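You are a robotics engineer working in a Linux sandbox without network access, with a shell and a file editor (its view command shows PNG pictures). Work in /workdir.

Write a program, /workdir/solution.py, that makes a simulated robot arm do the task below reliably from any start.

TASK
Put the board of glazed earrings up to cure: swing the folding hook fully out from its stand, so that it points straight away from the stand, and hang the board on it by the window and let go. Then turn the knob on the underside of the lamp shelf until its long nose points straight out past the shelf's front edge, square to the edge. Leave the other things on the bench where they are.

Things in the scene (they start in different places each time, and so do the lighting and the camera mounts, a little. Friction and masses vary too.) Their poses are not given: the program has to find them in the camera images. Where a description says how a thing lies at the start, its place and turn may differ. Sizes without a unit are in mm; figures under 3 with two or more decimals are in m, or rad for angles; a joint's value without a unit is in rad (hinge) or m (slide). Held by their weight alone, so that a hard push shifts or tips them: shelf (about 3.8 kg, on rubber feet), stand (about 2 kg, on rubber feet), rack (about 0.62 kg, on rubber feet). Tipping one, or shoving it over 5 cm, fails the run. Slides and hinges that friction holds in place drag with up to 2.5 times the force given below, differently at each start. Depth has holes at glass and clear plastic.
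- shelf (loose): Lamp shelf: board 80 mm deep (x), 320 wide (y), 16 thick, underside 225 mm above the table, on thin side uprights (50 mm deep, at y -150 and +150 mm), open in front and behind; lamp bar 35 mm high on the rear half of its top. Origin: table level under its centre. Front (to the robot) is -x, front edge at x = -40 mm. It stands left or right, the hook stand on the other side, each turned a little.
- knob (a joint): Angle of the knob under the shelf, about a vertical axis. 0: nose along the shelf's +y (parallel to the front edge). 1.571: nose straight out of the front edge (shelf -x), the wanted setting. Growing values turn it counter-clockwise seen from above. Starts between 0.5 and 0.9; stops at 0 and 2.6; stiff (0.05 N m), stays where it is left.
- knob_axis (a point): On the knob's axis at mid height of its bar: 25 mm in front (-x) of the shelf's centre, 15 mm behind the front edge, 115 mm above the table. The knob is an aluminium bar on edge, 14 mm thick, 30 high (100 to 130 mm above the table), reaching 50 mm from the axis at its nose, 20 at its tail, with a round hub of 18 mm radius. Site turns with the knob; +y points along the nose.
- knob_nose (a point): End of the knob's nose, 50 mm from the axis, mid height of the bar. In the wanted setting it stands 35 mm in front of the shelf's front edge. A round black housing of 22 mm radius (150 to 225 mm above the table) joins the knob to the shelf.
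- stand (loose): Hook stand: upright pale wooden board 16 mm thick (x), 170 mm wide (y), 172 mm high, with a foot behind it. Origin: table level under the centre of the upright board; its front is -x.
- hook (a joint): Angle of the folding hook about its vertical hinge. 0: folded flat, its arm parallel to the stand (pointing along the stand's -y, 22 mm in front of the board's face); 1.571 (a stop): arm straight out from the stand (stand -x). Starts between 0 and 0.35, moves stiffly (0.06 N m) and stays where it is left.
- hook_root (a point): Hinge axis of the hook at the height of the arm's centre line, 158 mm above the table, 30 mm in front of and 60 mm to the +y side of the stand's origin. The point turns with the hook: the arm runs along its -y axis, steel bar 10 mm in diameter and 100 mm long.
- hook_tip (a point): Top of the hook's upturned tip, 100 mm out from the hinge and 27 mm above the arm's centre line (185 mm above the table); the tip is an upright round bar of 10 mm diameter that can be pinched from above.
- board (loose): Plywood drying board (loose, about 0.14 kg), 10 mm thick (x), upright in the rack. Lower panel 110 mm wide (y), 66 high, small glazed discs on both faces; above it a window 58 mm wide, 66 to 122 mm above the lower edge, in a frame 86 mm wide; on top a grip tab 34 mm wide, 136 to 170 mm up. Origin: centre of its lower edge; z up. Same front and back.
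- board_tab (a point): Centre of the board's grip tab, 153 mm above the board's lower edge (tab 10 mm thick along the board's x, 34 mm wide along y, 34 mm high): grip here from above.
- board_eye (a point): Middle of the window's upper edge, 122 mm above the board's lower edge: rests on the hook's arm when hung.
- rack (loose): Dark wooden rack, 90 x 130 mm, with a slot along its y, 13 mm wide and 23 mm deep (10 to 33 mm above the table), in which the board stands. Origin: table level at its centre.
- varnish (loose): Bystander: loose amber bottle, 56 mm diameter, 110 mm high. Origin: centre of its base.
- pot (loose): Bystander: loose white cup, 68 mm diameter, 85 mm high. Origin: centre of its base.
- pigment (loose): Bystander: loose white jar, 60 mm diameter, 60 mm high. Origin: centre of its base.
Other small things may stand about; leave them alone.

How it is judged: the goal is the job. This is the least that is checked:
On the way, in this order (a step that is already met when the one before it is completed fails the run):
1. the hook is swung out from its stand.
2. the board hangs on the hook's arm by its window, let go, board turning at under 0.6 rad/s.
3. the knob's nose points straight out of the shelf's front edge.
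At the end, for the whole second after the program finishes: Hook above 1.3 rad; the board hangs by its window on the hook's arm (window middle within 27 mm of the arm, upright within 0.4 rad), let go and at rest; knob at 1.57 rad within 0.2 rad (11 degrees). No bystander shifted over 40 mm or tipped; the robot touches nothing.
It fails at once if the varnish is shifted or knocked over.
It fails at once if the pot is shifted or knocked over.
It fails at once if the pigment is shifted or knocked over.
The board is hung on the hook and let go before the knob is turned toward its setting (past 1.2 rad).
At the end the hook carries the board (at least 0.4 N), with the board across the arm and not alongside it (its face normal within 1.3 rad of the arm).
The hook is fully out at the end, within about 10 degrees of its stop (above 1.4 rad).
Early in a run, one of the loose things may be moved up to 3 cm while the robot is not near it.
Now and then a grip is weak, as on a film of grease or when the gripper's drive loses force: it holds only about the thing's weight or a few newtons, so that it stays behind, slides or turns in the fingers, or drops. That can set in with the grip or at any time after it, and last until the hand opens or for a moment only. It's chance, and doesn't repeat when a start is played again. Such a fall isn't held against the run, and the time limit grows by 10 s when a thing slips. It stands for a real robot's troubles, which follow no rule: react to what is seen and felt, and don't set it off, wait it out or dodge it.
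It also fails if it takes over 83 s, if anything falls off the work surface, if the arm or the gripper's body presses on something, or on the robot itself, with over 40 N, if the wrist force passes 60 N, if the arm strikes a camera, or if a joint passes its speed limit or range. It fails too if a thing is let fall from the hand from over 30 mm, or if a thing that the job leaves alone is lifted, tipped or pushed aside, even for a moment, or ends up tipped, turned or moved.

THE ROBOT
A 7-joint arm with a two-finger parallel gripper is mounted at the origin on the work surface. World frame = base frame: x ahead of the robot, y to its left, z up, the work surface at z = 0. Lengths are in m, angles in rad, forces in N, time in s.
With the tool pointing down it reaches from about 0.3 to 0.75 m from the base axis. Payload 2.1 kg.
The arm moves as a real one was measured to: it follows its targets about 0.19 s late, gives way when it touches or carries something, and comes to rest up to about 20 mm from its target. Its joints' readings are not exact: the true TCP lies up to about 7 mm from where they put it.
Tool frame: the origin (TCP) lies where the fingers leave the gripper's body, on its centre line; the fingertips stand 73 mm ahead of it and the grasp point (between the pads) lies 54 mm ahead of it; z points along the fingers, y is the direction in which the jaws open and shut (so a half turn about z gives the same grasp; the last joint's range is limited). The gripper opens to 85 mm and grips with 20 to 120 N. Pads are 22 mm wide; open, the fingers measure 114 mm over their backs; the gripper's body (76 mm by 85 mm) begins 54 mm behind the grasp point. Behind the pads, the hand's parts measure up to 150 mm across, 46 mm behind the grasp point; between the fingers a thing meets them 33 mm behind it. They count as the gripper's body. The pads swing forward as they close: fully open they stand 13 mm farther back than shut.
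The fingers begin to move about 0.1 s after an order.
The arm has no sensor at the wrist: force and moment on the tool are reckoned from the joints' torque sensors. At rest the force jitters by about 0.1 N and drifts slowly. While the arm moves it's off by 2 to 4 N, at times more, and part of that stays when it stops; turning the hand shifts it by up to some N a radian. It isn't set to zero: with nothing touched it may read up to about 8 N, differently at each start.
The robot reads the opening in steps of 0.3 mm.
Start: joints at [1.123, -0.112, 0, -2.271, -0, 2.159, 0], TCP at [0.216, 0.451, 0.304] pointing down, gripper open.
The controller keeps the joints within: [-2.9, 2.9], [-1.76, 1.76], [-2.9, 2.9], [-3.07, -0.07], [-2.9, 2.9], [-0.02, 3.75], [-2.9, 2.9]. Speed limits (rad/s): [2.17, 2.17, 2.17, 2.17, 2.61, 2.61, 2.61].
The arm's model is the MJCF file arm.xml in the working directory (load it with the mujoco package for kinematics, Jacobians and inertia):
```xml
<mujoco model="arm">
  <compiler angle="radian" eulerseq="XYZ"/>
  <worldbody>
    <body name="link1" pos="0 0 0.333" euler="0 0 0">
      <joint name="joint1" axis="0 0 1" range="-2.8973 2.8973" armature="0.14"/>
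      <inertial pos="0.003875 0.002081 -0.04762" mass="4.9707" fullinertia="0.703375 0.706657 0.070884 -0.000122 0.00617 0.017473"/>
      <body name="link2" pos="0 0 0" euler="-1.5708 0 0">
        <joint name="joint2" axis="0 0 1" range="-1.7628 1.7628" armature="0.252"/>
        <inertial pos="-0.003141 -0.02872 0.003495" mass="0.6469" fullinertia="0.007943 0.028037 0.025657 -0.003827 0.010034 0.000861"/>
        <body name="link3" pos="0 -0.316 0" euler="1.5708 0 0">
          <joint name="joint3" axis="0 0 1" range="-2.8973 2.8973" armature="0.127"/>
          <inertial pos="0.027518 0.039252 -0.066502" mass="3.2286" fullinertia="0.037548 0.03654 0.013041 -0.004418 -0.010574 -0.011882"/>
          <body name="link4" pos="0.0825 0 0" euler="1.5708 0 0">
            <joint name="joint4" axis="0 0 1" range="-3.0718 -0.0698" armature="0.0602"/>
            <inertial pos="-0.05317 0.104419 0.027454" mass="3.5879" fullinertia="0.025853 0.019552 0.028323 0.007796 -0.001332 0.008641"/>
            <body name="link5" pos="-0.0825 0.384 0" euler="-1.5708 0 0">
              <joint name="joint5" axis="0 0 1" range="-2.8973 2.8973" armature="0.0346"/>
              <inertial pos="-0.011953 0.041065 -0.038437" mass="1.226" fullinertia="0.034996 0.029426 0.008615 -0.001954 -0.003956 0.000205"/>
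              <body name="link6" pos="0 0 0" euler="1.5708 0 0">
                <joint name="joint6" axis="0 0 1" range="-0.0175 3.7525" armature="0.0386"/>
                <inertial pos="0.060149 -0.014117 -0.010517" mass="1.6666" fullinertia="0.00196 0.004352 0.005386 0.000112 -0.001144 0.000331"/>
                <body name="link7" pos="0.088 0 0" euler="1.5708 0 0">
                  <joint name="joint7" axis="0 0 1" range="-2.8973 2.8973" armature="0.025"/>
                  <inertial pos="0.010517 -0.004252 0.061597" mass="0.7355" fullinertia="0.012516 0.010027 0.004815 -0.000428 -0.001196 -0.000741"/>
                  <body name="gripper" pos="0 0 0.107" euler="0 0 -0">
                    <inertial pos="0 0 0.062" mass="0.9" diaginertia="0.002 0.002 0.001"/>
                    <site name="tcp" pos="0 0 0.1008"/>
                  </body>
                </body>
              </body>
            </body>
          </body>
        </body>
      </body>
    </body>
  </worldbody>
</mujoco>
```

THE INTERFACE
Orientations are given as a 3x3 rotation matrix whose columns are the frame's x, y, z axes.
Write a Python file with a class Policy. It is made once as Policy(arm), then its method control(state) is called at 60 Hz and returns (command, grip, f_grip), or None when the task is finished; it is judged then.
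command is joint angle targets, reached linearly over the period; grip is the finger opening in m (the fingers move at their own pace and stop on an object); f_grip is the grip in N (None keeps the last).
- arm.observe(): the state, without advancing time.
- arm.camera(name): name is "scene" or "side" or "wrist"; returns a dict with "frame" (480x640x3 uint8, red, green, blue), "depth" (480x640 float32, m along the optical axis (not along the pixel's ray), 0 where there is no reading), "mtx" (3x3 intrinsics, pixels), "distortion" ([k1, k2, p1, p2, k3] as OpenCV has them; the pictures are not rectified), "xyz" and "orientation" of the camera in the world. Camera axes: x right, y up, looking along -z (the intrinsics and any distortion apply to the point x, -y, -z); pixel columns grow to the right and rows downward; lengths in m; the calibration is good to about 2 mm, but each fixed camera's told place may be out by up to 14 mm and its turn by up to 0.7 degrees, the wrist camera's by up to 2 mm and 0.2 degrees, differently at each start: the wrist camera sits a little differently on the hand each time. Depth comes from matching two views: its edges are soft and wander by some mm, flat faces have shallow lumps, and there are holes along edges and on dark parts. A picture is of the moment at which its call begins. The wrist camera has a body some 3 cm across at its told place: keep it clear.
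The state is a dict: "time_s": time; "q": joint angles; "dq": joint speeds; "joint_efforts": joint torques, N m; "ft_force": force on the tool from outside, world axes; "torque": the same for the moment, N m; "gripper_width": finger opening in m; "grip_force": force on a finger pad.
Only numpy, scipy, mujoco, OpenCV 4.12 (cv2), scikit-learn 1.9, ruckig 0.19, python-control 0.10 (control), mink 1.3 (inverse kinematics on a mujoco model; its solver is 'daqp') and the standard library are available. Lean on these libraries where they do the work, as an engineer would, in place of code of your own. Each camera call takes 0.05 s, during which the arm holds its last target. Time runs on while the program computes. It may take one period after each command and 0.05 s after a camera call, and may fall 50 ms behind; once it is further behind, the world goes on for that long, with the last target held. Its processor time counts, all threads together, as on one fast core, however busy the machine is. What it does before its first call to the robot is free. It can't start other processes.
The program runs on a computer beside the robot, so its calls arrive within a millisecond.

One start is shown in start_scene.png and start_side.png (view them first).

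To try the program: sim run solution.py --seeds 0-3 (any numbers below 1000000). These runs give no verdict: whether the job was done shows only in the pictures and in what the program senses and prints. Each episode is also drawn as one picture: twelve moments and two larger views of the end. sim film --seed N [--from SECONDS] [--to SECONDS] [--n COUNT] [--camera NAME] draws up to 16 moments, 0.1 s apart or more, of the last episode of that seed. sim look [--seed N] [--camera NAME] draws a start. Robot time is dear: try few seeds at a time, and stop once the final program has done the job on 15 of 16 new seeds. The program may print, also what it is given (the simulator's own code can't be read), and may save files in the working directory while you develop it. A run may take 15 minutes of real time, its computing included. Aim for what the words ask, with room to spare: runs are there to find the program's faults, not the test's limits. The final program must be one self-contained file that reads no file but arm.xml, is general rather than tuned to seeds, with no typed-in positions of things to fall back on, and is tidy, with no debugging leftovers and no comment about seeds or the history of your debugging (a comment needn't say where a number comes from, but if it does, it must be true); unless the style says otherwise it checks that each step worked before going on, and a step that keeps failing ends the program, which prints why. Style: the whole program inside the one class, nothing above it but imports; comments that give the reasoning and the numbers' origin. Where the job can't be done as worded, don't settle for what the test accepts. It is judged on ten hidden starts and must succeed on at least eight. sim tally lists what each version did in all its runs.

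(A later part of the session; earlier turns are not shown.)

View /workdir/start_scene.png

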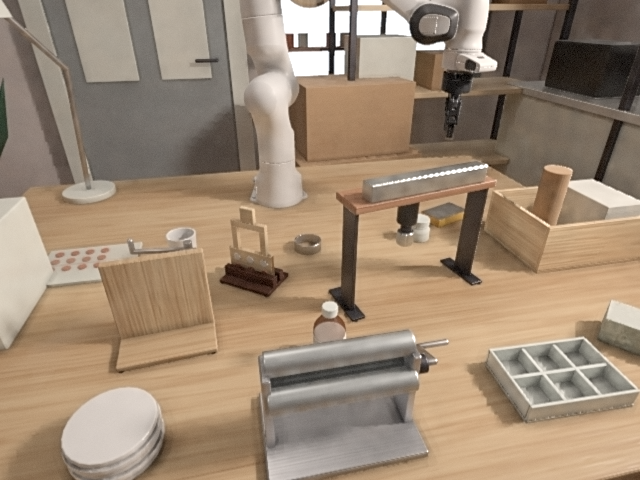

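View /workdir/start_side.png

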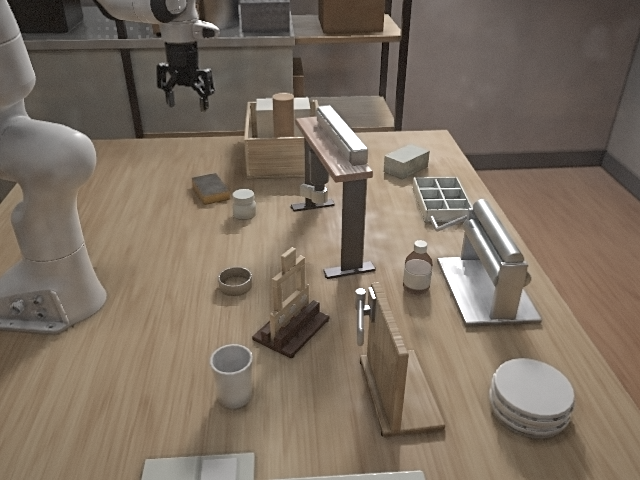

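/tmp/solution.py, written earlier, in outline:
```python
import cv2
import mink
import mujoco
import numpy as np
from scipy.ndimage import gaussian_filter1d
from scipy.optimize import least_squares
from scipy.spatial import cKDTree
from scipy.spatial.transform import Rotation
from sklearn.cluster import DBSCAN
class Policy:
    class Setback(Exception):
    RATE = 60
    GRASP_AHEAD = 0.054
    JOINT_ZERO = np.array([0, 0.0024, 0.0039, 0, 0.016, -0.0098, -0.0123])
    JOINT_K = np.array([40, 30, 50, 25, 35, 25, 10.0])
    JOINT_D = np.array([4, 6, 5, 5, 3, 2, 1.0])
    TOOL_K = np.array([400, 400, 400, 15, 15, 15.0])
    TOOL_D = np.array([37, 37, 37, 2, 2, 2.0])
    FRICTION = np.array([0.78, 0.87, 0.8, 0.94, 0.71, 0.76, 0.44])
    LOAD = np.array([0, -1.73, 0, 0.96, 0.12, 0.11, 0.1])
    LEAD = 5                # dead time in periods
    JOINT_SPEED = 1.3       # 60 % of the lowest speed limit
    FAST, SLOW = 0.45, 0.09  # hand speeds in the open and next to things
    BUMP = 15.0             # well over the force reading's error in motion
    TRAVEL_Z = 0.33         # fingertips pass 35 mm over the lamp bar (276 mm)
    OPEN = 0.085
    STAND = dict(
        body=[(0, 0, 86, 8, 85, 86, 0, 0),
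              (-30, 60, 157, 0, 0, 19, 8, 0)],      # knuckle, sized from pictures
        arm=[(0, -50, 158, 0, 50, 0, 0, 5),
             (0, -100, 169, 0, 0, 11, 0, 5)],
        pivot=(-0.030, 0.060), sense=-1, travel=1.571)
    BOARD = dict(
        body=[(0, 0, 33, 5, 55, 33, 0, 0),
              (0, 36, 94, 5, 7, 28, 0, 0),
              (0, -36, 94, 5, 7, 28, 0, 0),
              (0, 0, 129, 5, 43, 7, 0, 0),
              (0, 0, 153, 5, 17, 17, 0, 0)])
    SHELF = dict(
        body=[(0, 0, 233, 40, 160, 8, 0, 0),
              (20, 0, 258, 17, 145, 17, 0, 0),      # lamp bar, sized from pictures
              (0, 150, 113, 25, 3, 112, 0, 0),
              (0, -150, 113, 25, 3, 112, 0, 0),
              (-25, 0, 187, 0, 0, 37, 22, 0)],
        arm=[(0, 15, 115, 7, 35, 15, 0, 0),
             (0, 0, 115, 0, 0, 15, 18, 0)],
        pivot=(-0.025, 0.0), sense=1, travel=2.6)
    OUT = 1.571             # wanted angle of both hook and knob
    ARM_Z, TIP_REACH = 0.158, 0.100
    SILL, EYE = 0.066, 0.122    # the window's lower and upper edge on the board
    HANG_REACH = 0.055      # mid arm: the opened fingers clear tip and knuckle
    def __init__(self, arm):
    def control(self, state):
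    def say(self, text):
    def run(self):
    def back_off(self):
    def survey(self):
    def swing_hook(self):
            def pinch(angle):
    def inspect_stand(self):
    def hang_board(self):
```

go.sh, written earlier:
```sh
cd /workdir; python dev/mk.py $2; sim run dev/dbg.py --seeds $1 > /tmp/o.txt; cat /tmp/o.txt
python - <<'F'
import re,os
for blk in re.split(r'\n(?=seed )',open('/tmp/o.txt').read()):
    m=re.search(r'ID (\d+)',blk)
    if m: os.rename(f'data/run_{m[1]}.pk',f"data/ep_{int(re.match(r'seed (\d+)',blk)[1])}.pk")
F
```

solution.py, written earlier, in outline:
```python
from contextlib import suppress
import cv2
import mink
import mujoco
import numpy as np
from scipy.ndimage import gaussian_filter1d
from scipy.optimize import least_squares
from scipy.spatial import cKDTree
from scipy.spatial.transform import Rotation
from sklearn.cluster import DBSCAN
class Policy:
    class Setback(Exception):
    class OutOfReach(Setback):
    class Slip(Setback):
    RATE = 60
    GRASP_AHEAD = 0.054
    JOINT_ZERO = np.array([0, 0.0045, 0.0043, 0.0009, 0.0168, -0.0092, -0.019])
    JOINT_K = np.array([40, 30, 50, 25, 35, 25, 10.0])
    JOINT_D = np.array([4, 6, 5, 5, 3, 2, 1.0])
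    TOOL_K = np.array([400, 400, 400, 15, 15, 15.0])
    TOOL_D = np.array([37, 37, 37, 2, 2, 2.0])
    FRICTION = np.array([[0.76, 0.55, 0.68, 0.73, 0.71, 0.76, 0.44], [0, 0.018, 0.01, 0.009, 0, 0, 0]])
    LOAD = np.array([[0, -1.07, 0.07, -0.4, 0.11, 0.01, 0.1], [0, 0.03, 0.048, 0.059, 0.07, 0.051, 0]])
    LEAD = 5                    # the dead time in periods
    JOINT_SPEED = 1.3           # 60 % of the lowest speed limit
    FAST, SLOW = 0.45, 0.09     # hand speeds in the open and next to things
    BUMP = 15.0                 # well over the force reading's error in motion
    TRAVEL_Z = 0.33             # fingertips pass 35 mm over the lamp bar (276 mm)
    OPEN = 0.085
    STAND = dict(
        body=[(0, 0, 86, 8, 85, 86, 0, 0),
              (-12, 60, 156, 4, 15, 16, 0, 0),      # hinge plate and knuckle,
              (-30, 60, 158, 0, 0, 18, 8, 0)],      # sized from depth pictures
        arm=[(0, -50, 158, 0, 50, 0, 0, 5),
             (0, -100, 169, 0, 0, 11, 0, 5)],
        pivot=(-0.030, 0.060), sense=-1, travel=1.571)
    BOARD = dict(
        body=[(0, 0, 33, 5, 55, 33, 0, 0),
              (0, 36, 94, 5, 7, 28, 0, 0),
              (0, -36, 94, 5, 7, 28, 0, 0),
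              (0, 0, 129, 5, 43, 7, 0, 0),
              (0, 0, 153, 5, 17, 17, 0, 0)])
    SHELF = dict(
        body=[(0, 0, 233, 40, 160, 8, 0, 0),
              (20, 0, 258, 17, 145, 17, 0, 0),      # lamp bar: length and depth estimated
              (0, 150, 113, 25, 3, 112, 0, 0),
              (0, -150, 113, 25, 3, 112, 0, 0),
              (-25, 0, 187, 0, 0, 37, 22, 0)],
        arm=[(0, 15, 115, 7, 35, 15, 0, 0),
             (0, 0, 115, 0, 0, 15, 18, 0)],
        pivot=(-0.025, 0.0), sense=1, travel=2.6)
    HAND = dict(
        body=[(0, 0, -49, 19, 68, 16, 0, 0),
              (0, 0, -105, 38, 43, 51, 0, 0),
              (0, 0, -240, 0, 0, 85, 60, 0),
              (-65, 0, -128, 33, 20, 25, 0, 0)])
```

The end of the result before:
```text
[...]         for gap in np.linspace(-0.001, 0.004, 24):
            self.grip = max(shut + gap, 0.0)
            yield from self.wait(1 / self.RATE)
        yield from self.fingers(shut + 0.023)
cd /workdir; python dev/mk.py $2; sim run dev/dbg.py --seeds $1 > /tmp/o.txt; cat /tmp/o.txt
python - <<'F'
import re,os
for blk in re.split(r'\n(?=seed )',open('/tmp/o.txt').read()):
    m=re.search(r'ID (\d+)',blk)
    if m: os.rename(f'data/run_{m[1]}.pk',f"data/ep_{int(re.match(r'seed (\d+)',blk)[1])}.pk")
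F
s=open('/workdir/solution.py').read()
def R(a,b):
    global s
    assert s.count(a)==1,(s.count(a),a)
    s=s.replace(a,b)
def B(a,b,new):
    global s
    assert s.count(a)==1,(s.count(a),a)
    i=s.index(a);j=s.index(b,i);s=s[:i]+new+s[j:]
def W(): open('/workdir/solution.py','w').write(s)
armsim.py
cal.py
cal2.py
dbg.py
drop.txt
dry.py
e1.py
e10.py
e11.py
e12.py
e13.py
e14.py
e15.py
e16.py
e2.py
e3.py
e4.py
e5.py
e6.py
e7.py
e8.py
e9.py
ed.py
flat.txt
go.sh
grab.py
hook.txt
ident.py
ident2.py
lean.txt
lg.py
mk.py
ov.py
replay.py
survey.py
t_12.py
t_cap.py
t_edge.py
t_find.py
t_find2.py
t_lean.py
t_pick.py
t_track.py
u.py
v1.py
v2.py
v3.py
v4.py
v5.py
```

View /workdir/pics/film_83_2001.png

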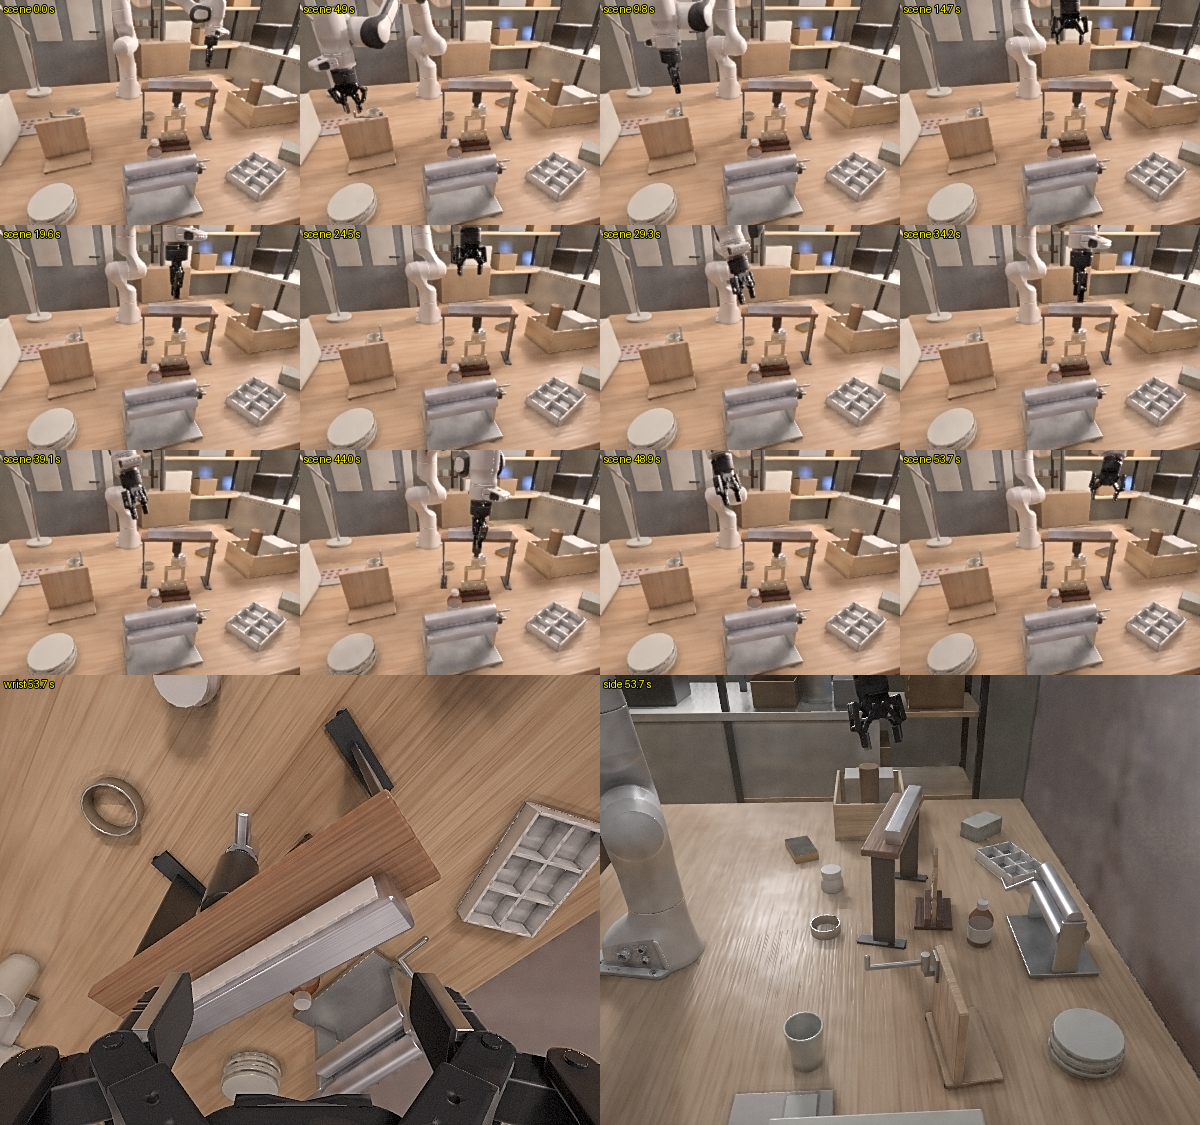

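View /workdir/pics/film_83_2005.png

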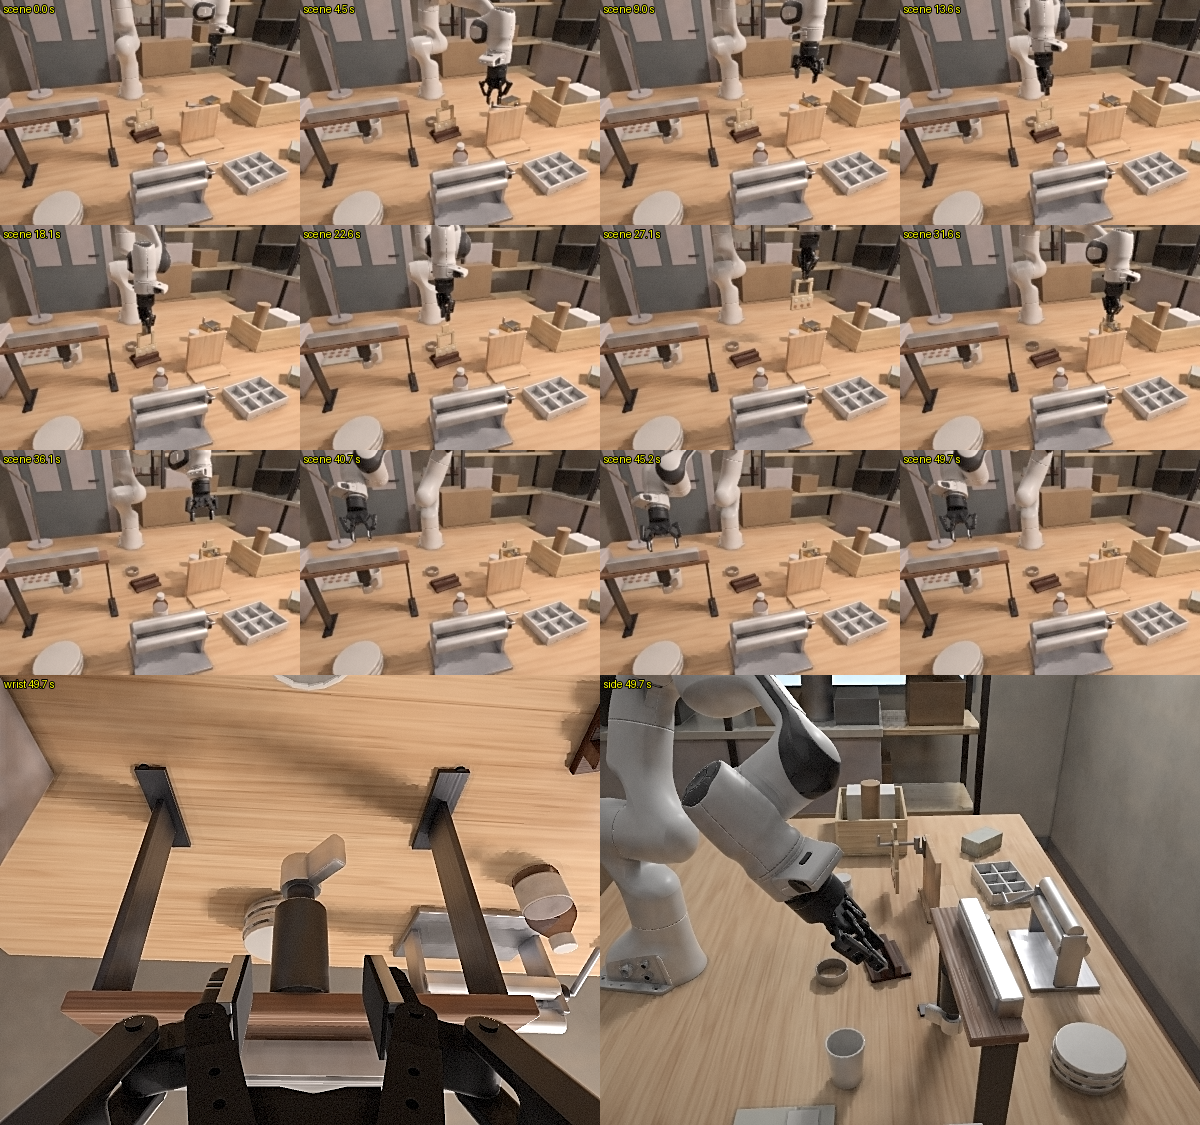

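```bash
cd /workdir && cp solution.py dev/v6.py && cat dev/mk.py dev/ov.py dev/dry.py dev/u.py; ls data | head -80; sim look --help; for s in 2001; do sim look --seed $s --camera side; done
```

```bash
cd /workdir && cat dev/survey.py dev/grab.py dev/t_find2.py dev/replay.py dev/t_lean.py; sim tally | tail -30
```

```text
# builds dev/dbg.py = solution + recording subclass
src=open('solution.py').read().replace('class Policy:','class Base:')
src+='''
import pickle,time,os,traceback
class Rec:
    def __init__(s,arm,p): s.a=arm;s.p=p
    def camera(s,n):
        c=s.a.camera(n);s.p.ev.append(('shot',s.p.state['time_s'],n,c,s.p.state['q'].copy()));return c
    def observe(s): return s.a.observe()
class Policy(Base):
    def __init__(s,arm):
        s.ev=[];s.log=[];super().__init__(Rec(arm,s));s.id=time.time_ns()
    def fit(s,points,thing,frame,free,angle=None,scales=(0.008,0.002)):
        r=super().fit(points,thing,frame,free,angle,scales)
        if scales[-1]<0.003:
            n=[k for k in('STAND','BOARD','SHELF') if getattr(s,k) is thing][0]
            s.ev.append(('fit',s.state['time_s'],n,r,s.fk(s.q)@s.eye_in_hand,points.astype('f4')))
            T=r[0];(n!='BOARD' or free in('xyzYZ',) or s.held is None and len(scales)==3) and print(f"      {s.state['time_s']:.1f} {n} {free}",(T[:3,3]*1e3).round(1),Rotation.from_matrix(T[:3,:3]).as_euler('ZYX').round(3),r[1] and round(r[1],3),'moved',((np.linalg.inv(frame)@T)[:3,3]*1e3).round(1),'cov',round(s.coverage(points,thing,T),2))
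        return r
    def control(s,st):
        try: r=super().control(st)
        except Exception: traceback.print_exc();print(traceback.format_exc());r=None
        if r is None or st['time_s']>81.5 and not hasattr(s,'saved'):
            s.saved=1;pickle.dump((s.ev,s.log),open(f'data/run_{s.id}.pk','wb'));print('ID',s.id)
        if r is not None: s.log.append((st,r[0].copy(),s.goal.copy(),s.grip))
        return r
'''
import sys
if len(sys.argv)>1: src+=open(sys.argv[1]).read()
open('dev/dbg.py','w').write(src)
# overlay fitted models on the wrist pictures:  ov.py seed [first] [count]
import sys;sys.path.insert(0,'.')
from solution import *
import pickle,itertools
p=Policy(None);ev,log=pickle.load(open(f'data/ep_{sys.argv[1]}.pk','rb'))
ims=[]
for e in ev:
    if e[0]=='shot' and e[2]=='wrist':
        c=e[3];im=cv2.resize(c['frame'][...,::-1],None,fx=1.5,fy=1.5,interpolation=cv2.INTER_CUBIC);cv2.putText(im,f'{e[1]:.1f}',(5,25),0,.8,(255,255,255),2);ims.append(im)
    if e[0]=='fit':
        th=getattr(p,e[2]);T,a=e[3];C=np.linalg.inv(e[4])
        for parts,F in [(th['body'],T)]+([(th['arm'],p.joint_frame(th,T,a))] if a is not None else []):
            for b in np.array(parts)/1000:
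                h=b[3:6]+b[7]+[b[6],b[6],0];S=np.array(list(itertools.product([-1,1],repeat=3)))
                P=p.apply(C@F,b[:3]+S*h)*[1,-1,-1]
                if (P[:,2]<.03).any(): continue
                for i in range(8):
                    for j in range(i):
                        if (S[i]!=S[j]).sum()==1:
                            L=np.linspace(P[i],P[j],8);uv=cv2.projectPoints(L,np.zeros(3),np.zeros(3),np.array(c['mtx']),np.array(c['distortion']))[0][:,0]
                            cv2.polylines(im,[np.clip(((uv+.5)*1.5-.5)*16,-1e5,1e5).astype(np.int32)],False,(0,255,0),1,cv2.LINE_AA,4)
ims=ims[1:]
idx=[int(x) for x in sys.argv[2].split(',')] if len(sys.argv)>2 else range(6)
ims=[ims[i] for i in idx]
if len(ims)%2: ims.append(ims[0]*0)
cv2.imwrite('pics/ov.png',np.vstack([np.hstack(ims[i:i+2]) for i in range(0,len(ims),2)]))
# kinematics-only run of the whole job on recorded layouts
import sys;sys.path.insert(0,'.')
from solution import *
import pickle,glob,os
np.set_printoptions(precision=2,suppress=True,linewidth=200)
class A:
    def camera(s,n): return s.d[n]
L=[]
if not os.path.exists('data/lay.pk'):
    for f in sorted(glob.glob('data/start*')):
        a=A();a.d=pickle.load(open(f,'rb'));p=Policy(a);p.state=a.d['st'];p.q=p.state['q']
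        try: list(p.survey())
        except p.Setback: p.board=p.pose((.48,-.09,.01))
        L.append((p.shelf,p.stand,p.board,p.eye_in_hand,p.state['q']))
    pickle.dump(L,open('data/lay.pk','wb'))
L=pickle.load(open('data/lay.pk','rb'))
class D(Policy):
    def say(s,t):
        if ':' in t: print('  !!',t)
    def drive(s,q,r,a): s.command=s.goal-s.JOINT_ZERO;s.Q.append((s.phase,s.goal.copy(),r))
    def survey(s): s.hook=0.;s.n=0;s.k=[.5,1.57];yield
    def wrist_cloud(s,*a,**k): yield from s.wait(.3);return np.zeros((0,3))
    def find(s,p,t,n,g=None): return g
    def fit(s,p,t,f,fr,a=None,sc=None): return f,a
    def fit_jointed(s,p,t,f,n):
        if n=='knob': s.phase='knob';return f,s.k.pop(0)
        s.n+=1;return f,(0. if s.n<4 else 1.571)
    def fingers(s,w,f=None): yield from s.wait(.4);return .01
    def measure_hold(s): yield from s.wait(.3);return np.zeros((0,3))
    def choose_lean(s): s.phase='hang';return LEAN
    def reconfigure(s,w): s.phase='x';yield from super().reconfigure(w)
    def coverage(s,*a): return 1
LEAN=float(sys.argv[1]);c3,c5=map(float,sys.argv[2:4]) if len(sys.argv)>2 else (None,None)
for i,l in enumerate(L):
    p=D(None);p.shelf,p.stand,p.board,p.eye_in_hand,q=l;p.Q=[];p.phase='a';t=0
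    if c3 is not None: p.posture_task.set_cost([0,0,c3,0,c5,0,0])
    while (r:=p.control(dict(time_s=t,q=q,ft_force=np.zeros(3),gripper_width=.01))) is not None: q=r[0];t+=1/60
    o=''
    for ph in('hang','knob'):
        Q=np.array([x[1] for x in p.Q if x[0]==ph])
        if not len(Q): continue
        W=[]
        for q in Q[::5]: p.fk(q);W.append(p.data.xpos[6].copy())
        W=np.array(W);o+=f' {ph} |q3,5,7| {abs(Q[:,[2,4,6]]).max(0)} q4 {Q[:,3].min():.2f} q6 {Q[:,5].max():.2f} r {np.hypot(*W.T[:2]).min():.2f} z {W[:,2].min():.2f}'
    print(i,f'{t:.1f}',o,f'v {abs(np.array([x[2] for x in p.Q])).max():.2f}')
import numpy as np, pickle, glob, cv2
def cloud(c):
    K=np.array(c['mtx']);D=np.array(c['distortion'],float)
    u,v=np.meshgrid(np.arange(640.),np.arange(480.))
    n=cv2.undistortPoints(np.stack([u,v],-1).reshape(-1,1,2),K,D).reshape(480,640,2)
    d=c['depth']
    p=np.stack([n[...,0]*d,-n[...,1]*d,-d],-1)
    return p@np.array(c['orientation']).T+np.array(c['xyz']), d>0
def top(P,C=None,x=(0.1,0.9),y=(-0.55,0.55),res=0.002,zmax=0.3):
    m=(P[:,0]>x[0])&(P[:,0]<x[1])&(P[:,1]>y[0])&(P[:,1]<y[1])&(P[:,2]<zmax)
    P=P[m];o=np.argsort(P[:,2]);P=P[o]
    H=int((x[1]-x[0])/res)+1;W=int((y[1]-y[0])/res)+1
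    im=np.zeros((H,W,3),np.uint8)
    col=cv2.applyColorMap(np.clip(P[:,2]/zmax*255,0,255).astype(np.uint8)[:,None],cv2.COLORMAP_TURBO)[:,0] if C is None else C[m][o][:,::-1]
    im[((x[1]-P[:,0])/res).astype(int),((y[1]-P[:,1])/res).astype(int)]=col
    return im
ep_0.pk
ep_1.pk
ep_10.pk
ep_1004.pk
ep_1005.pk
ep_11.pk
ep_12.pk
ep_13.pk
ep_14.pk
ep_15.pk
ep_16.pk
ep_17.pk
ep_18.pk
ep_19.pk
ep_2.pk
ep_20.pk
ep_21.pk
ep_3.pk
ep_4.pk
ep_5.pk
ep_6.pk
ep_7.pk
ep_8.pk
ep_9.pk
lay.pk
start_000.pk
start_001.pk
start_002.pk
start_003.pk
start_004.pk
start_005.pk
start_006.pk
start_007.pk
start_008.pk
start_009.pk
start_010.pk
start_011.pk
start_012.pk
start_013.pk
start_014.pk
start_015.pk
start_016.pk
start_017.pk
start_018.pk
start_019.pk
start_020.pk
start_021.pk
start_022.pk
start_023.pk
surv_1799222527586991334.pk
surv_1799222527806635082.pk
surv_1799222528580541655.pk
usage: sim look [-h] [--seed SEED] [--camera CAMERA]

options:
  -h, --help       show this help message and exit
  --seed SEED
  --camera CAMERA
picture: /workdir/pics/look_3.png
```

```text
import numpy as np, pickle, time, os, mujoco
from scipy.spatial.transform import Rotation as Ro
class Policy:
    def __init__(s, arm):
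        s.arm=arm; s.m=mujoco.MjModel.from_xml_path('arm.xml'); s.d=mujoco.MjData(s.m)
        s.log=[];s.shots=[];s.g=s.run();s.grip=0.085
    def fk(s,q):
        s.d.qpos[:]=q;mujoco.mj_kinematics(s.m,s.d);mujoco.mj_comPos(s.m,s.d)
        return s.d.site_xpos[0].copy(),s.d.site_xmat[0].reshape(3,3).copy()
    def ik(s,p,R,q):
        q=q.copy();J=np.zeros((6,7))
        for i in range(100):
            a,B=s.fk(q);e=np.r_[p-a,Ro.from_matrix(R@B.T).as_rotvec()]
            mujoco.mj_jacSite(s.m,s.d,J[:3],J[3:],0);P=np.linalg.pinv(J)
            n=np.zeros(7);n[2]=-q[2]
            q+=0.5*P@e+0.3*(np.eye(7)-P@J)@n
        return q
    def R(s,yaw,tilt):
        return Ro.from_euler('ZY',[yaw,-tilt]).as_matrix()@np.diag([1,-1,-1.])
    def go(s,q,T):
        q0=s.q.copy();n=int(T*60)
        for i in range(1,n+1):
            u=i/n;s.q=q0+(q-q0)*(10*u**3-15*u**4+6*u**5);yield
    def run(s):
        s.q=s.st['q'].copy()
        s.shots.append((s.st,{n:s.arm.camera(n) for n in('scene','side','wrist')}))
        for p,yaw,t,T,g in [((0.36,0.25,0.42),0,0.25,1.5,.085),((0.36,0,0.42),0,0.25,1.2,.085),((0.36,-0.25,0.42),0,0.25,1.2,.04),((0.40,-0.25,0.36),0,0.1,1.0,.02),((0.40,0.25,0.36),0,0.1,2.0,0.)]:
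            s.grip=g
            yield from s.go(s.ik(np.array(p),s.R(yaw,t),s.q),T)
            for i in range(45): yield
            s.shots.append((s.st,{'wrist':s.arm.camera('wrist')}))
        qq=s.q.copy()
        yield from s.go(s.ik(np.array((0.46,0.22,0.39)),s.R(0,.1),s.q),2.5)
        yield from s.go(qq,2.5)
        for i in range(30): yield
        pickle.dump((s.log,s.shots),open(f'data/surv_{time.time_ns()}.pk','wb'))
    def control(s, st):
        s.st=st
        try: next(s.g)
        except StopIteration: return None
        s.log.append((st,s.q.copy()))
        return s.q,s.grip,40
import numpy as np, pickle, time, os
class Policy:
    def __init__(s, arm):
        s.arm=arm
    def control(s, st):
        d={n:s.arm.camera(n) for n in ('scene','side','wrist')}
        d['st']=st
        n=time.time_ns()
        pickle.dump(d,open(f'data/start_{n}.pk','wb'))
        print(n)
        return None
import sys;sys.path.insert(0,'/tmp')
from solution import *
import pickle,glob,time
class A:
    def camera(s,n): return s.d[n]
for f in sorted(glob.glob('data/start*')):
    a=A();a.d=pickle.load(open(f,'rb'));p=Policy(a);p.state=a.d['st'];p.q=p.state['q'];t=time.process_time()
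    try: list(p.survey())
    except p.Setback as e: print(f,e);continue
    print(f[-6:-3],*[np.r_[T[:2,3],np.arctan2(T[1,0],T[0,0])].round(3) for T in(p.shelf,p.stand,p.board)],round(time.process_time()-t,2))
import sys;sys.path.insert(0,'.')
from solution import *
import pickle
def load(seed):
    ev,log=pickle.load(open(f'data/ep_{seed}.pk','rb'));sh=[e for e in ev if e[0]=='shot' and e[2]=='wrist']
    class A:
        def camera(s,n): return s.c
    p=Policy(A());p.eye_in_hand=np.linalg.inv(p.fk(sh[0][4]))@p.matrix(sh[0][3]['orientation'],sh[0][3]['xyz']);p.wait=lambda t:iter(())
    def pts(i):
        p.arm.c=sh[i][3];p.q=sh[i][4]+p.JOINT_ZERO
        try: next(p.wrist_cloud())
        except StopIteration as e: return e.value
    return p,pts,ev,sh
def show(T,a=None): print((T[:3,3]*1e3).round(1),Rotation.from_matrix(T[:3,:3]).as_euler('ZYX').round(3),a)
if __name__=='__main__':
    p,pts,ev,sh=load(0);p.stand=p.pose((.55,.29,0))
    for i in (1,2,3):
        P=pts(i);p.stand=p.find(P,p.STAND,'s',p.stand);p.measure_stand(P);show(p.stand,p.hook)
    for i in (5,6,7):
        P=pts(i);H=p.fk(p.q);hold=p.hand((0,0,.157),np.pi/2)
        for dz in (0,.01,.02):
            B,_=p.fit(P,p.BOARD,H@np.linalg.inv(hold)@p.pose((0,0,dz)),'xyzX');show(hold@np.linalg.inv(H)@B)
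        if i>5: p.measure_stand(P);show(p.stand,p.hook)
from replay import *
g=np.random.default_rng(0);a=np.linspace(0,6.28,60);res=[]
while len(res)<150:
    x,y,yaw=g.uniform(.49,.68),g.uniform(-.39,-.18),g.uniform(-.2,.2);c=np.array([g.uniform(.31,.40),g.uniform(-.34,-.26)])
    if np.hypot(x-c[0],y-c[1])<.14: continue
    p=Policy(None);p.stand=p.pose((x,y,0),yaw);p.hook=1.571;p.follow=lambda *a:iter(());p.say=lambda t:res.append(t)
    p.around_hook=np.vstack([np.c_[c[0]+.034*np.cos(a),c[1]+.034*np.sin(a),a*0+z] for z in np.arange(.085,.04,-.003)])
    p.held=np.linalg.inv(p.face_hold(-np.pi/2));p.goal=p.ik(p.hand((.5,0,.2),-np.pi/2),np.array([0,-.3,0,-2.4,0,2.1,1.5]),20)
    try: list(p.carry_to_hook())
    except p.Setback: res.append('FAIL')
    if 'of 0.0' not in res[-1] or int(res[-1].split()[-4])<12: print(np.round([x,y,yaw,*c],2),res[-1])
versions 1-6: 38 runs
version 7, dev/dbg.py: 4 runs, on seeds 4-7; peak wrist force 6 N, highest fall 0 mm, largest shift of a thing to be left alone 0 mm
version 8, dev/dbg.py: 4 runs, on seeds 8-11; peak wrist force 13 N, highest fall 179 mm, largest shift of a thing to be left alone 0 mm
version 9, dev/dbg.py: 4 runs, on seeds 12-15; peak wrist force 13 N, highest fall 162 mm, largest shift of a thing to be left alone 3 mm
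version 10, dev/dbg.py: 3 runs, on seeds 12,14-15; peak wrist force 6 N, highest fall 155 mm, largest shift of a thing to be left alone 9 mm
version 11, dev/dbg.py: 4 runs, on seeds 12,14,16-17; peak wrist force 22 N, highest fall 169 mm, largest shift of a thing to be left alone 4 mm
version 12, dev/dbg.py: 3 runs, on seeds 12,17-18; peak wrist force 15 N, highest fall 138 mm, largest shift of a thing to be left alone 18 mm
version 13, dev/dbg.py: 2 runs, on seeds 18,20; peak wrist force 7 N, highest fall 0 mm, largest shift of a thing to be left alone 0 mm
version 14, dev/dbg.py: 2 runs, on seeds 19,21; peak wrist force 8 N, highest fall 0 mm, largest shift of a thing to be left alone 0 mm
version 15, solution.py: 8 runs, on seeds 1000-1007; peak wrist force 14 N, highest fall 0 mm, largest shift of a thing to be left alone 0 mm
version 16, dev/dbg.py: 1 runs, on seeds 1005; peak wrist force 14 N, highest fall 0 mm, largest shift of a thing to be left alone 0 mm
version 17, dev/dbg.py: 2 runs, on seeds 1004-1005; peak wrist force 6 N, highest fall 0 mm, largest shift of a thing to be left alone 0 mm
version 18, solution.py as it stands: 8 runs, on seeds 2000-2007; peak wrist force 11 N, highest fall 0 mm, largest shift of a thing to be left alone 0 mm
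```

```bash
cd /workdir && sim run dev/grab.py --seeds 2001 | grep -A3 printed; f=$(ls -t data/start_1* | head -1); mv $f data/start_2001.pk; sim run dev/grab.py --seeds 2005 | grep -A3 printed; f=$(ls -t data/start_1* | head -1); mv $f data/start_2005.pk
cat > dev/t_lay.py <<'E'
import sys;sys.path.insert(0,'.')
from solution import *
import pickle,glob,time
np.set_printoptions(precision=3,suppress=True,linewidth=200)
class A:
    def camera(s,n): return s.d[n]
for f in sorted(glob.glob('data/start*')):
    a=A();a.d=pickle.load(open(f,'rb'));p=Policy(a);p.state=a.d['st'];p.q=p.state['q']
    list(p.survey())
    g=lambda T: None if T is None else np.r_[T[:2,3],np.arctan2(T[1,0],T[0,0])]
    print(f[-7:-3],'shelf',g(p.shelf),'stand',g(p.stand),'board',g(p.board),'in shelf',None if p.board is None else g(np.linalg.inv(p.shelf)@p.board))
E
python dev/t_lay.py
```

View /workdir/pics/look_3.png

```text
  printed:
    1799225115577759845
1 run
  printed:
    1799225118114195345
1 run
_000 shelf [ 0.627 -0.204 -0.322] stand [0.547 0.291 0.088] board [0.476 0.122 0.186] in shelf [-0.247  0.261  0.508]
_001 shelf [0.517 0.32  0.659] stand [ 0.523 -0.193 -0.031] board [ 0.46   0.079 -0.236] in shelf [-0.193 -0.155 -0.895]
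_002 shelf [ 0.529 -0.273 -0.244] stand [ 0.559  0.195 -0.031] board [ 0.453  0.023 -0.206] in shelf [-0.145  0.269  0.037]
_003 shelf [ 0.57   0.236 -0.235] stand [ 0.515 -0.341 -0.128] board [ 0.557 -0.103  0.086] in shelf [ 0.066 -0.333  0.321]
_004 shelf [ 0.601 -0.288 -0.352] stand [ 0.587  0.306 -0.282] board [0.406 0.144 0.531] in shelf [-0.332  0.339  0.883]
_005 shelf [0.594 0.253 0.161] stand [ 0.539 -0.324 -0.038] board [0.473 0.047 0.422] in shelf [-0.152 -0.184  0.261]
_006 shelf [ 0.525 -0.218  0.192] stand [ 0.598  0.322 -0.064] board [ 0.54   0.059 -0.457] in shelf [ 0.068  0.269 -0.649]
_007 shelf [ 0.632  0.169 -0.367] stand [ 0.592 -0.302  0.125] board [ 0.531 -0.104 -0.275] in shelf [ 0.004 -0.291  0.092]
_008 shelf [ 0.661 -0.24  -0.177] stand [ 0.671  0.243 -0.205] board [ 0.476 -0.081 -0.384] in shelf [-0.21   0.124 -0.207]
_009 shelf [0.636 0.29  0.184] stand [ 0.609 -0.225  0.178] board [ 0.534 -0.039 -0.633] in shelf [-0.161 -0.305 -0.817]
_010 shelf [ 0.63  -0.233 -0.426] stand [0.565 0.295 0.133] board [0.499 0.03  0.07 ] in shelf [-0.228  0.185  0.496]
_011 shelf [ 0.499 -0.346  0.018] stand [ 0.59   0.312 -0.007] board [0.579 0.028 0.054] in shelf [0.086 0.373 0.037]
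_012 shelf [ 0.66   0.255 -0.172] stand [ 0.63  -0.212 -0.161] board [ 0.557 -0.01  -0.057] in shelf [-0.056 -0.279  0.115]
_013 shelf [0.536 0.281 0.075] stand [ 0.57  -0.218 -0.339] board [0.562 0.003 0.128] in shelf [ 0.005 -0.279  0.053]
_014 shelf [0.588 0.242 0.229] stand [ 0.639 -0.248  0.089] board [ 0.521 -0.031  0.125] in shelf [-0.127 -0.25  -0.105]
_015 shelf [ 0.626 -0.117  0.191] stand [ 0.53   0.268 -0.065] board None in shelf None
_016 shelf [ 0.579 -0.238  0.318] stand [ 0.644  0.206 -0.314] board [0.481 0.073 0.317] in shelf [ 0.004  0.327 -0.001]
_017 shelf [ 0.559 -0.34  -0.585] stand [0.559 0.205 0.039] board [ 0.466  0.03  -0.182] in shelf [-0.282  0.257  0.403]
_018 shelf [ 0.576  0.318 -0.171] stand [ 0.571 -0.343 -0.115] board [0.507 0.048 0.119] in shelf [-0.022 -0.277  0.29 ]
_019 shelf [ 0.659  0.243 -0.207] stand [ 0.626 -0.302  0.019] board [ 0.543  0.035 -0.048] in shelf [-0.07  -0.228  0.16 ]
_020 shelf [0.611 0.281 0.127] stand [ 0.576 -0.372  0.202] board [ 0.593 -0.046 -0.251] in shelf [-0.059 -0.322 -0.378]
_021 shelf [ 0.595 -0.191 -0.41 ] stand [ 0.576  0.307 -0.148] board [ 0.503 -0.052  0.608] in shelf [-0.14   0.091  1.018]
_022 shelf [0.639 0.302 0.059] stand [ 0.549 -0.232  0.127] board [0.588 0.039 0.049] in shelf [-0.066 -0.26  -0.01 ]
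_023 shelf [ 0.544 -0.333 -0.164] stand [ 0.606  0.253 -0.12 ] board [0.55  0.053 0.031] in shelf [-0.057  0.382  0.195]
2001 shelf [ 0.519  0.158 -0.258] stand [ 0.575 -0.315  0.101] board [ 0.608  0.121 -0.095] in shelf [ 0.095 -0.013  0.164]
2005 shelf [ 0.598 -0.316  0.058] stand [0.581 0.206 0.063] board [0.466 0.005 0.205] in shelf [-0.114  0.328  0.148]
```

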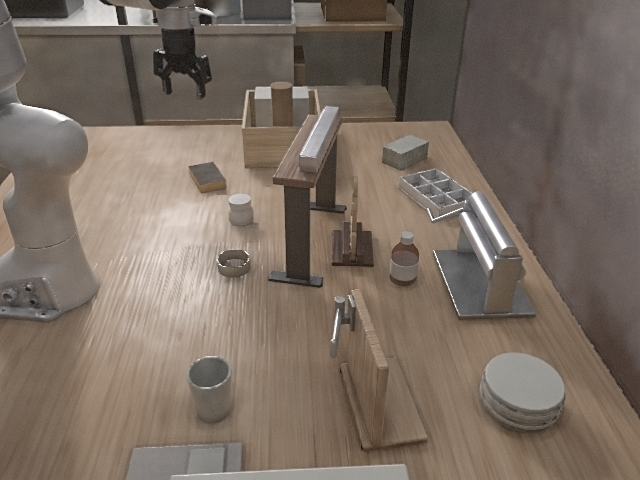

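```bash
cd /workdir && bash dev/go.sh 2005 | tail -40; python - <<'E'
import sys;sys.path.insert(0,'dev');sys.path.insert(0,'.')
from replay import *
np.set_printoptions(precision=3,suppress=True,linewidth=200)
p,pts,ev,sh=load(2005)
print(p.eye_in_hand, sh[0][3]['mtx'])
for s in sh[-7:]: print(s[1],s[4])
E
```

```text
seed 2005: ran (49.62 s, 0.97 s of it while the program computed)
  peaks (forces smoothed over 0.04 s; joint_speed as a share of its limit): {'wrist_N': 5.33, 'joint_speed': 0.6}
  printed:
          2.1 STAND xyzZa [600.2 230.8  -1.5] [0.076 0.    0.   ] 0.285 moved [-0.1  3.2 -0.1] cov 0.76
          3.2 STAND xyzZa [600.6 230.1  -1.2] [0.074 0.    0.   ] 0.285 moved [-0.1  3.5 -0. ] cov 0.71
          4.3 STAND xyzZa [600.7 229.8  -1.2] [0.073 0.    0.   ] 0.29 moved [-0.1  3.9  0.4] cov 0.69
          10.4 STAND xyzZa [600.  232.1  -1.3] [0.071 0.    0.   ] 1.552 moved [0.  0.7 0. ] cov 0.87
     10.4 s  hook out at 1.55 rad
          12.1 BOARD xyzYZ [468.8  -0.9   9. ] [0.244 0.006 0.   ] None moved [-0.6  0.6 -1. ] cov 1.0
     17.3 s  hang the board: the grip is weak
          20.5 BOARD xyzYZ [467.3  -0.9   9. ] [0.24  0.006 0.   ] None moved [-0.6  1.  -1. ] cov 1.0
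     27.0 s  threading at a lean of 0.0 rad, 44 mm to spare
          27.1 STAND xyzZa [597.6 227.9  -1.5] [0.064 0.    0.   ] 1.565 moved [ 0.  -0.5  0.1] cov 0.84
          28.7 STAND xyzZa [597.6 227.8  -1.5] [0.066 0.    0.   ] 1.564 moved [0.  0.1 1.7] cov 0.74
          35.7 BOARD xyzXYZ [507.6 285.8  39.8] [0.073 0.005 0.004] None moved [-0.9  4.2 -0.7] cov 1.0
          35.7 STAND xyzZa [600.  231.5  -1.6] [0.071 0.    0.   ] 1.564 moved [-0.1 -0.7  0.1] cov 0.72
     35.7 s  board hangs, hook at 1.56 rad
          39.8 SHELF xyzZa [ 6.028e+02 -3.136e+02 -2.000e-01] [0.064 0.    0.   ] 0.878 moved [0.1 0.  0.3] cov 0.36
     39.8 s  turn the knob: out of reach
          41.7 SHELF xyzZa [ 6.028e+02 -3.134e+02 -2.000e-01] [0.065 0.    0.   ] 0.877 moved [0.1 0.1 0.3] cov 0.36
     41.7 s  turn the knob: out of reach
          43.5 SHELF xyzZa [ 6.027e+02 -3.136e+02 -1.000e-01] [0.067 0.    0.   ] 0.872 moved [0.  0.  0.2] cov 0.36
     43.5 s  turn the knob: out of reach
          45.4 SHELF xyzZa [ 6.027e+02 -3.135e+02 -2.000e-01] [0.067 0.    0.   ] 0.876 moved [-0.1  0.1  0.4] cov 0.37
     45.4 s  turn the knob: out of reach
          47.3 SHELF xyzZa [ 6.027e+02 -3.135e+02 -1.000e-01] [0.066 0.    0.   ] 0.876 moved [0.  0.  0.3] cov 0.37
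     47.3 s  turn the knob: out of reach
     48.3 s  giving up: could not turn the knob
    ID 1799225163233223417
seed 2005 drawn, picture: /workdir/pics/film_86_2005.png
1 run
[[ 0.    -0.953 -0.304 -0.078]
 [-1.    -0.    -0.     0.   ]
 [ 0.     0.304 -0.953 -0.124]
 [ 0.     0.     0.     1.   ]] [[445.571   0.    321.26 ]
 [  0.    445.571 230.494]
 [  0.      0.      1.   ]]
30.4917 [ 0.511  0.145 -0.007 -2.007 -0.011  2.167 -1.118]
35.7417 [ 0.54  -0.224  0.007 -2.369 -0.22   2.414  0.634]
39.7917 [-2.029 -0.167  1.336 -2.377  1.179  2.541 -1.65 ]
41.6667 [-2.068 -0.178  1.383 -2.37   1.188  2.534 -1.649]
43.5333 [-2.067 -0.178  1.382 -2.37   1.188  2.534 -1.649]
45.425 [-2.067 -0.174  1.381 -2.369  1.184  2.535 -1.649]
47.3 [-2.065 -0.173  1.38  -2.369  1.182  2.537 -1.648]
```

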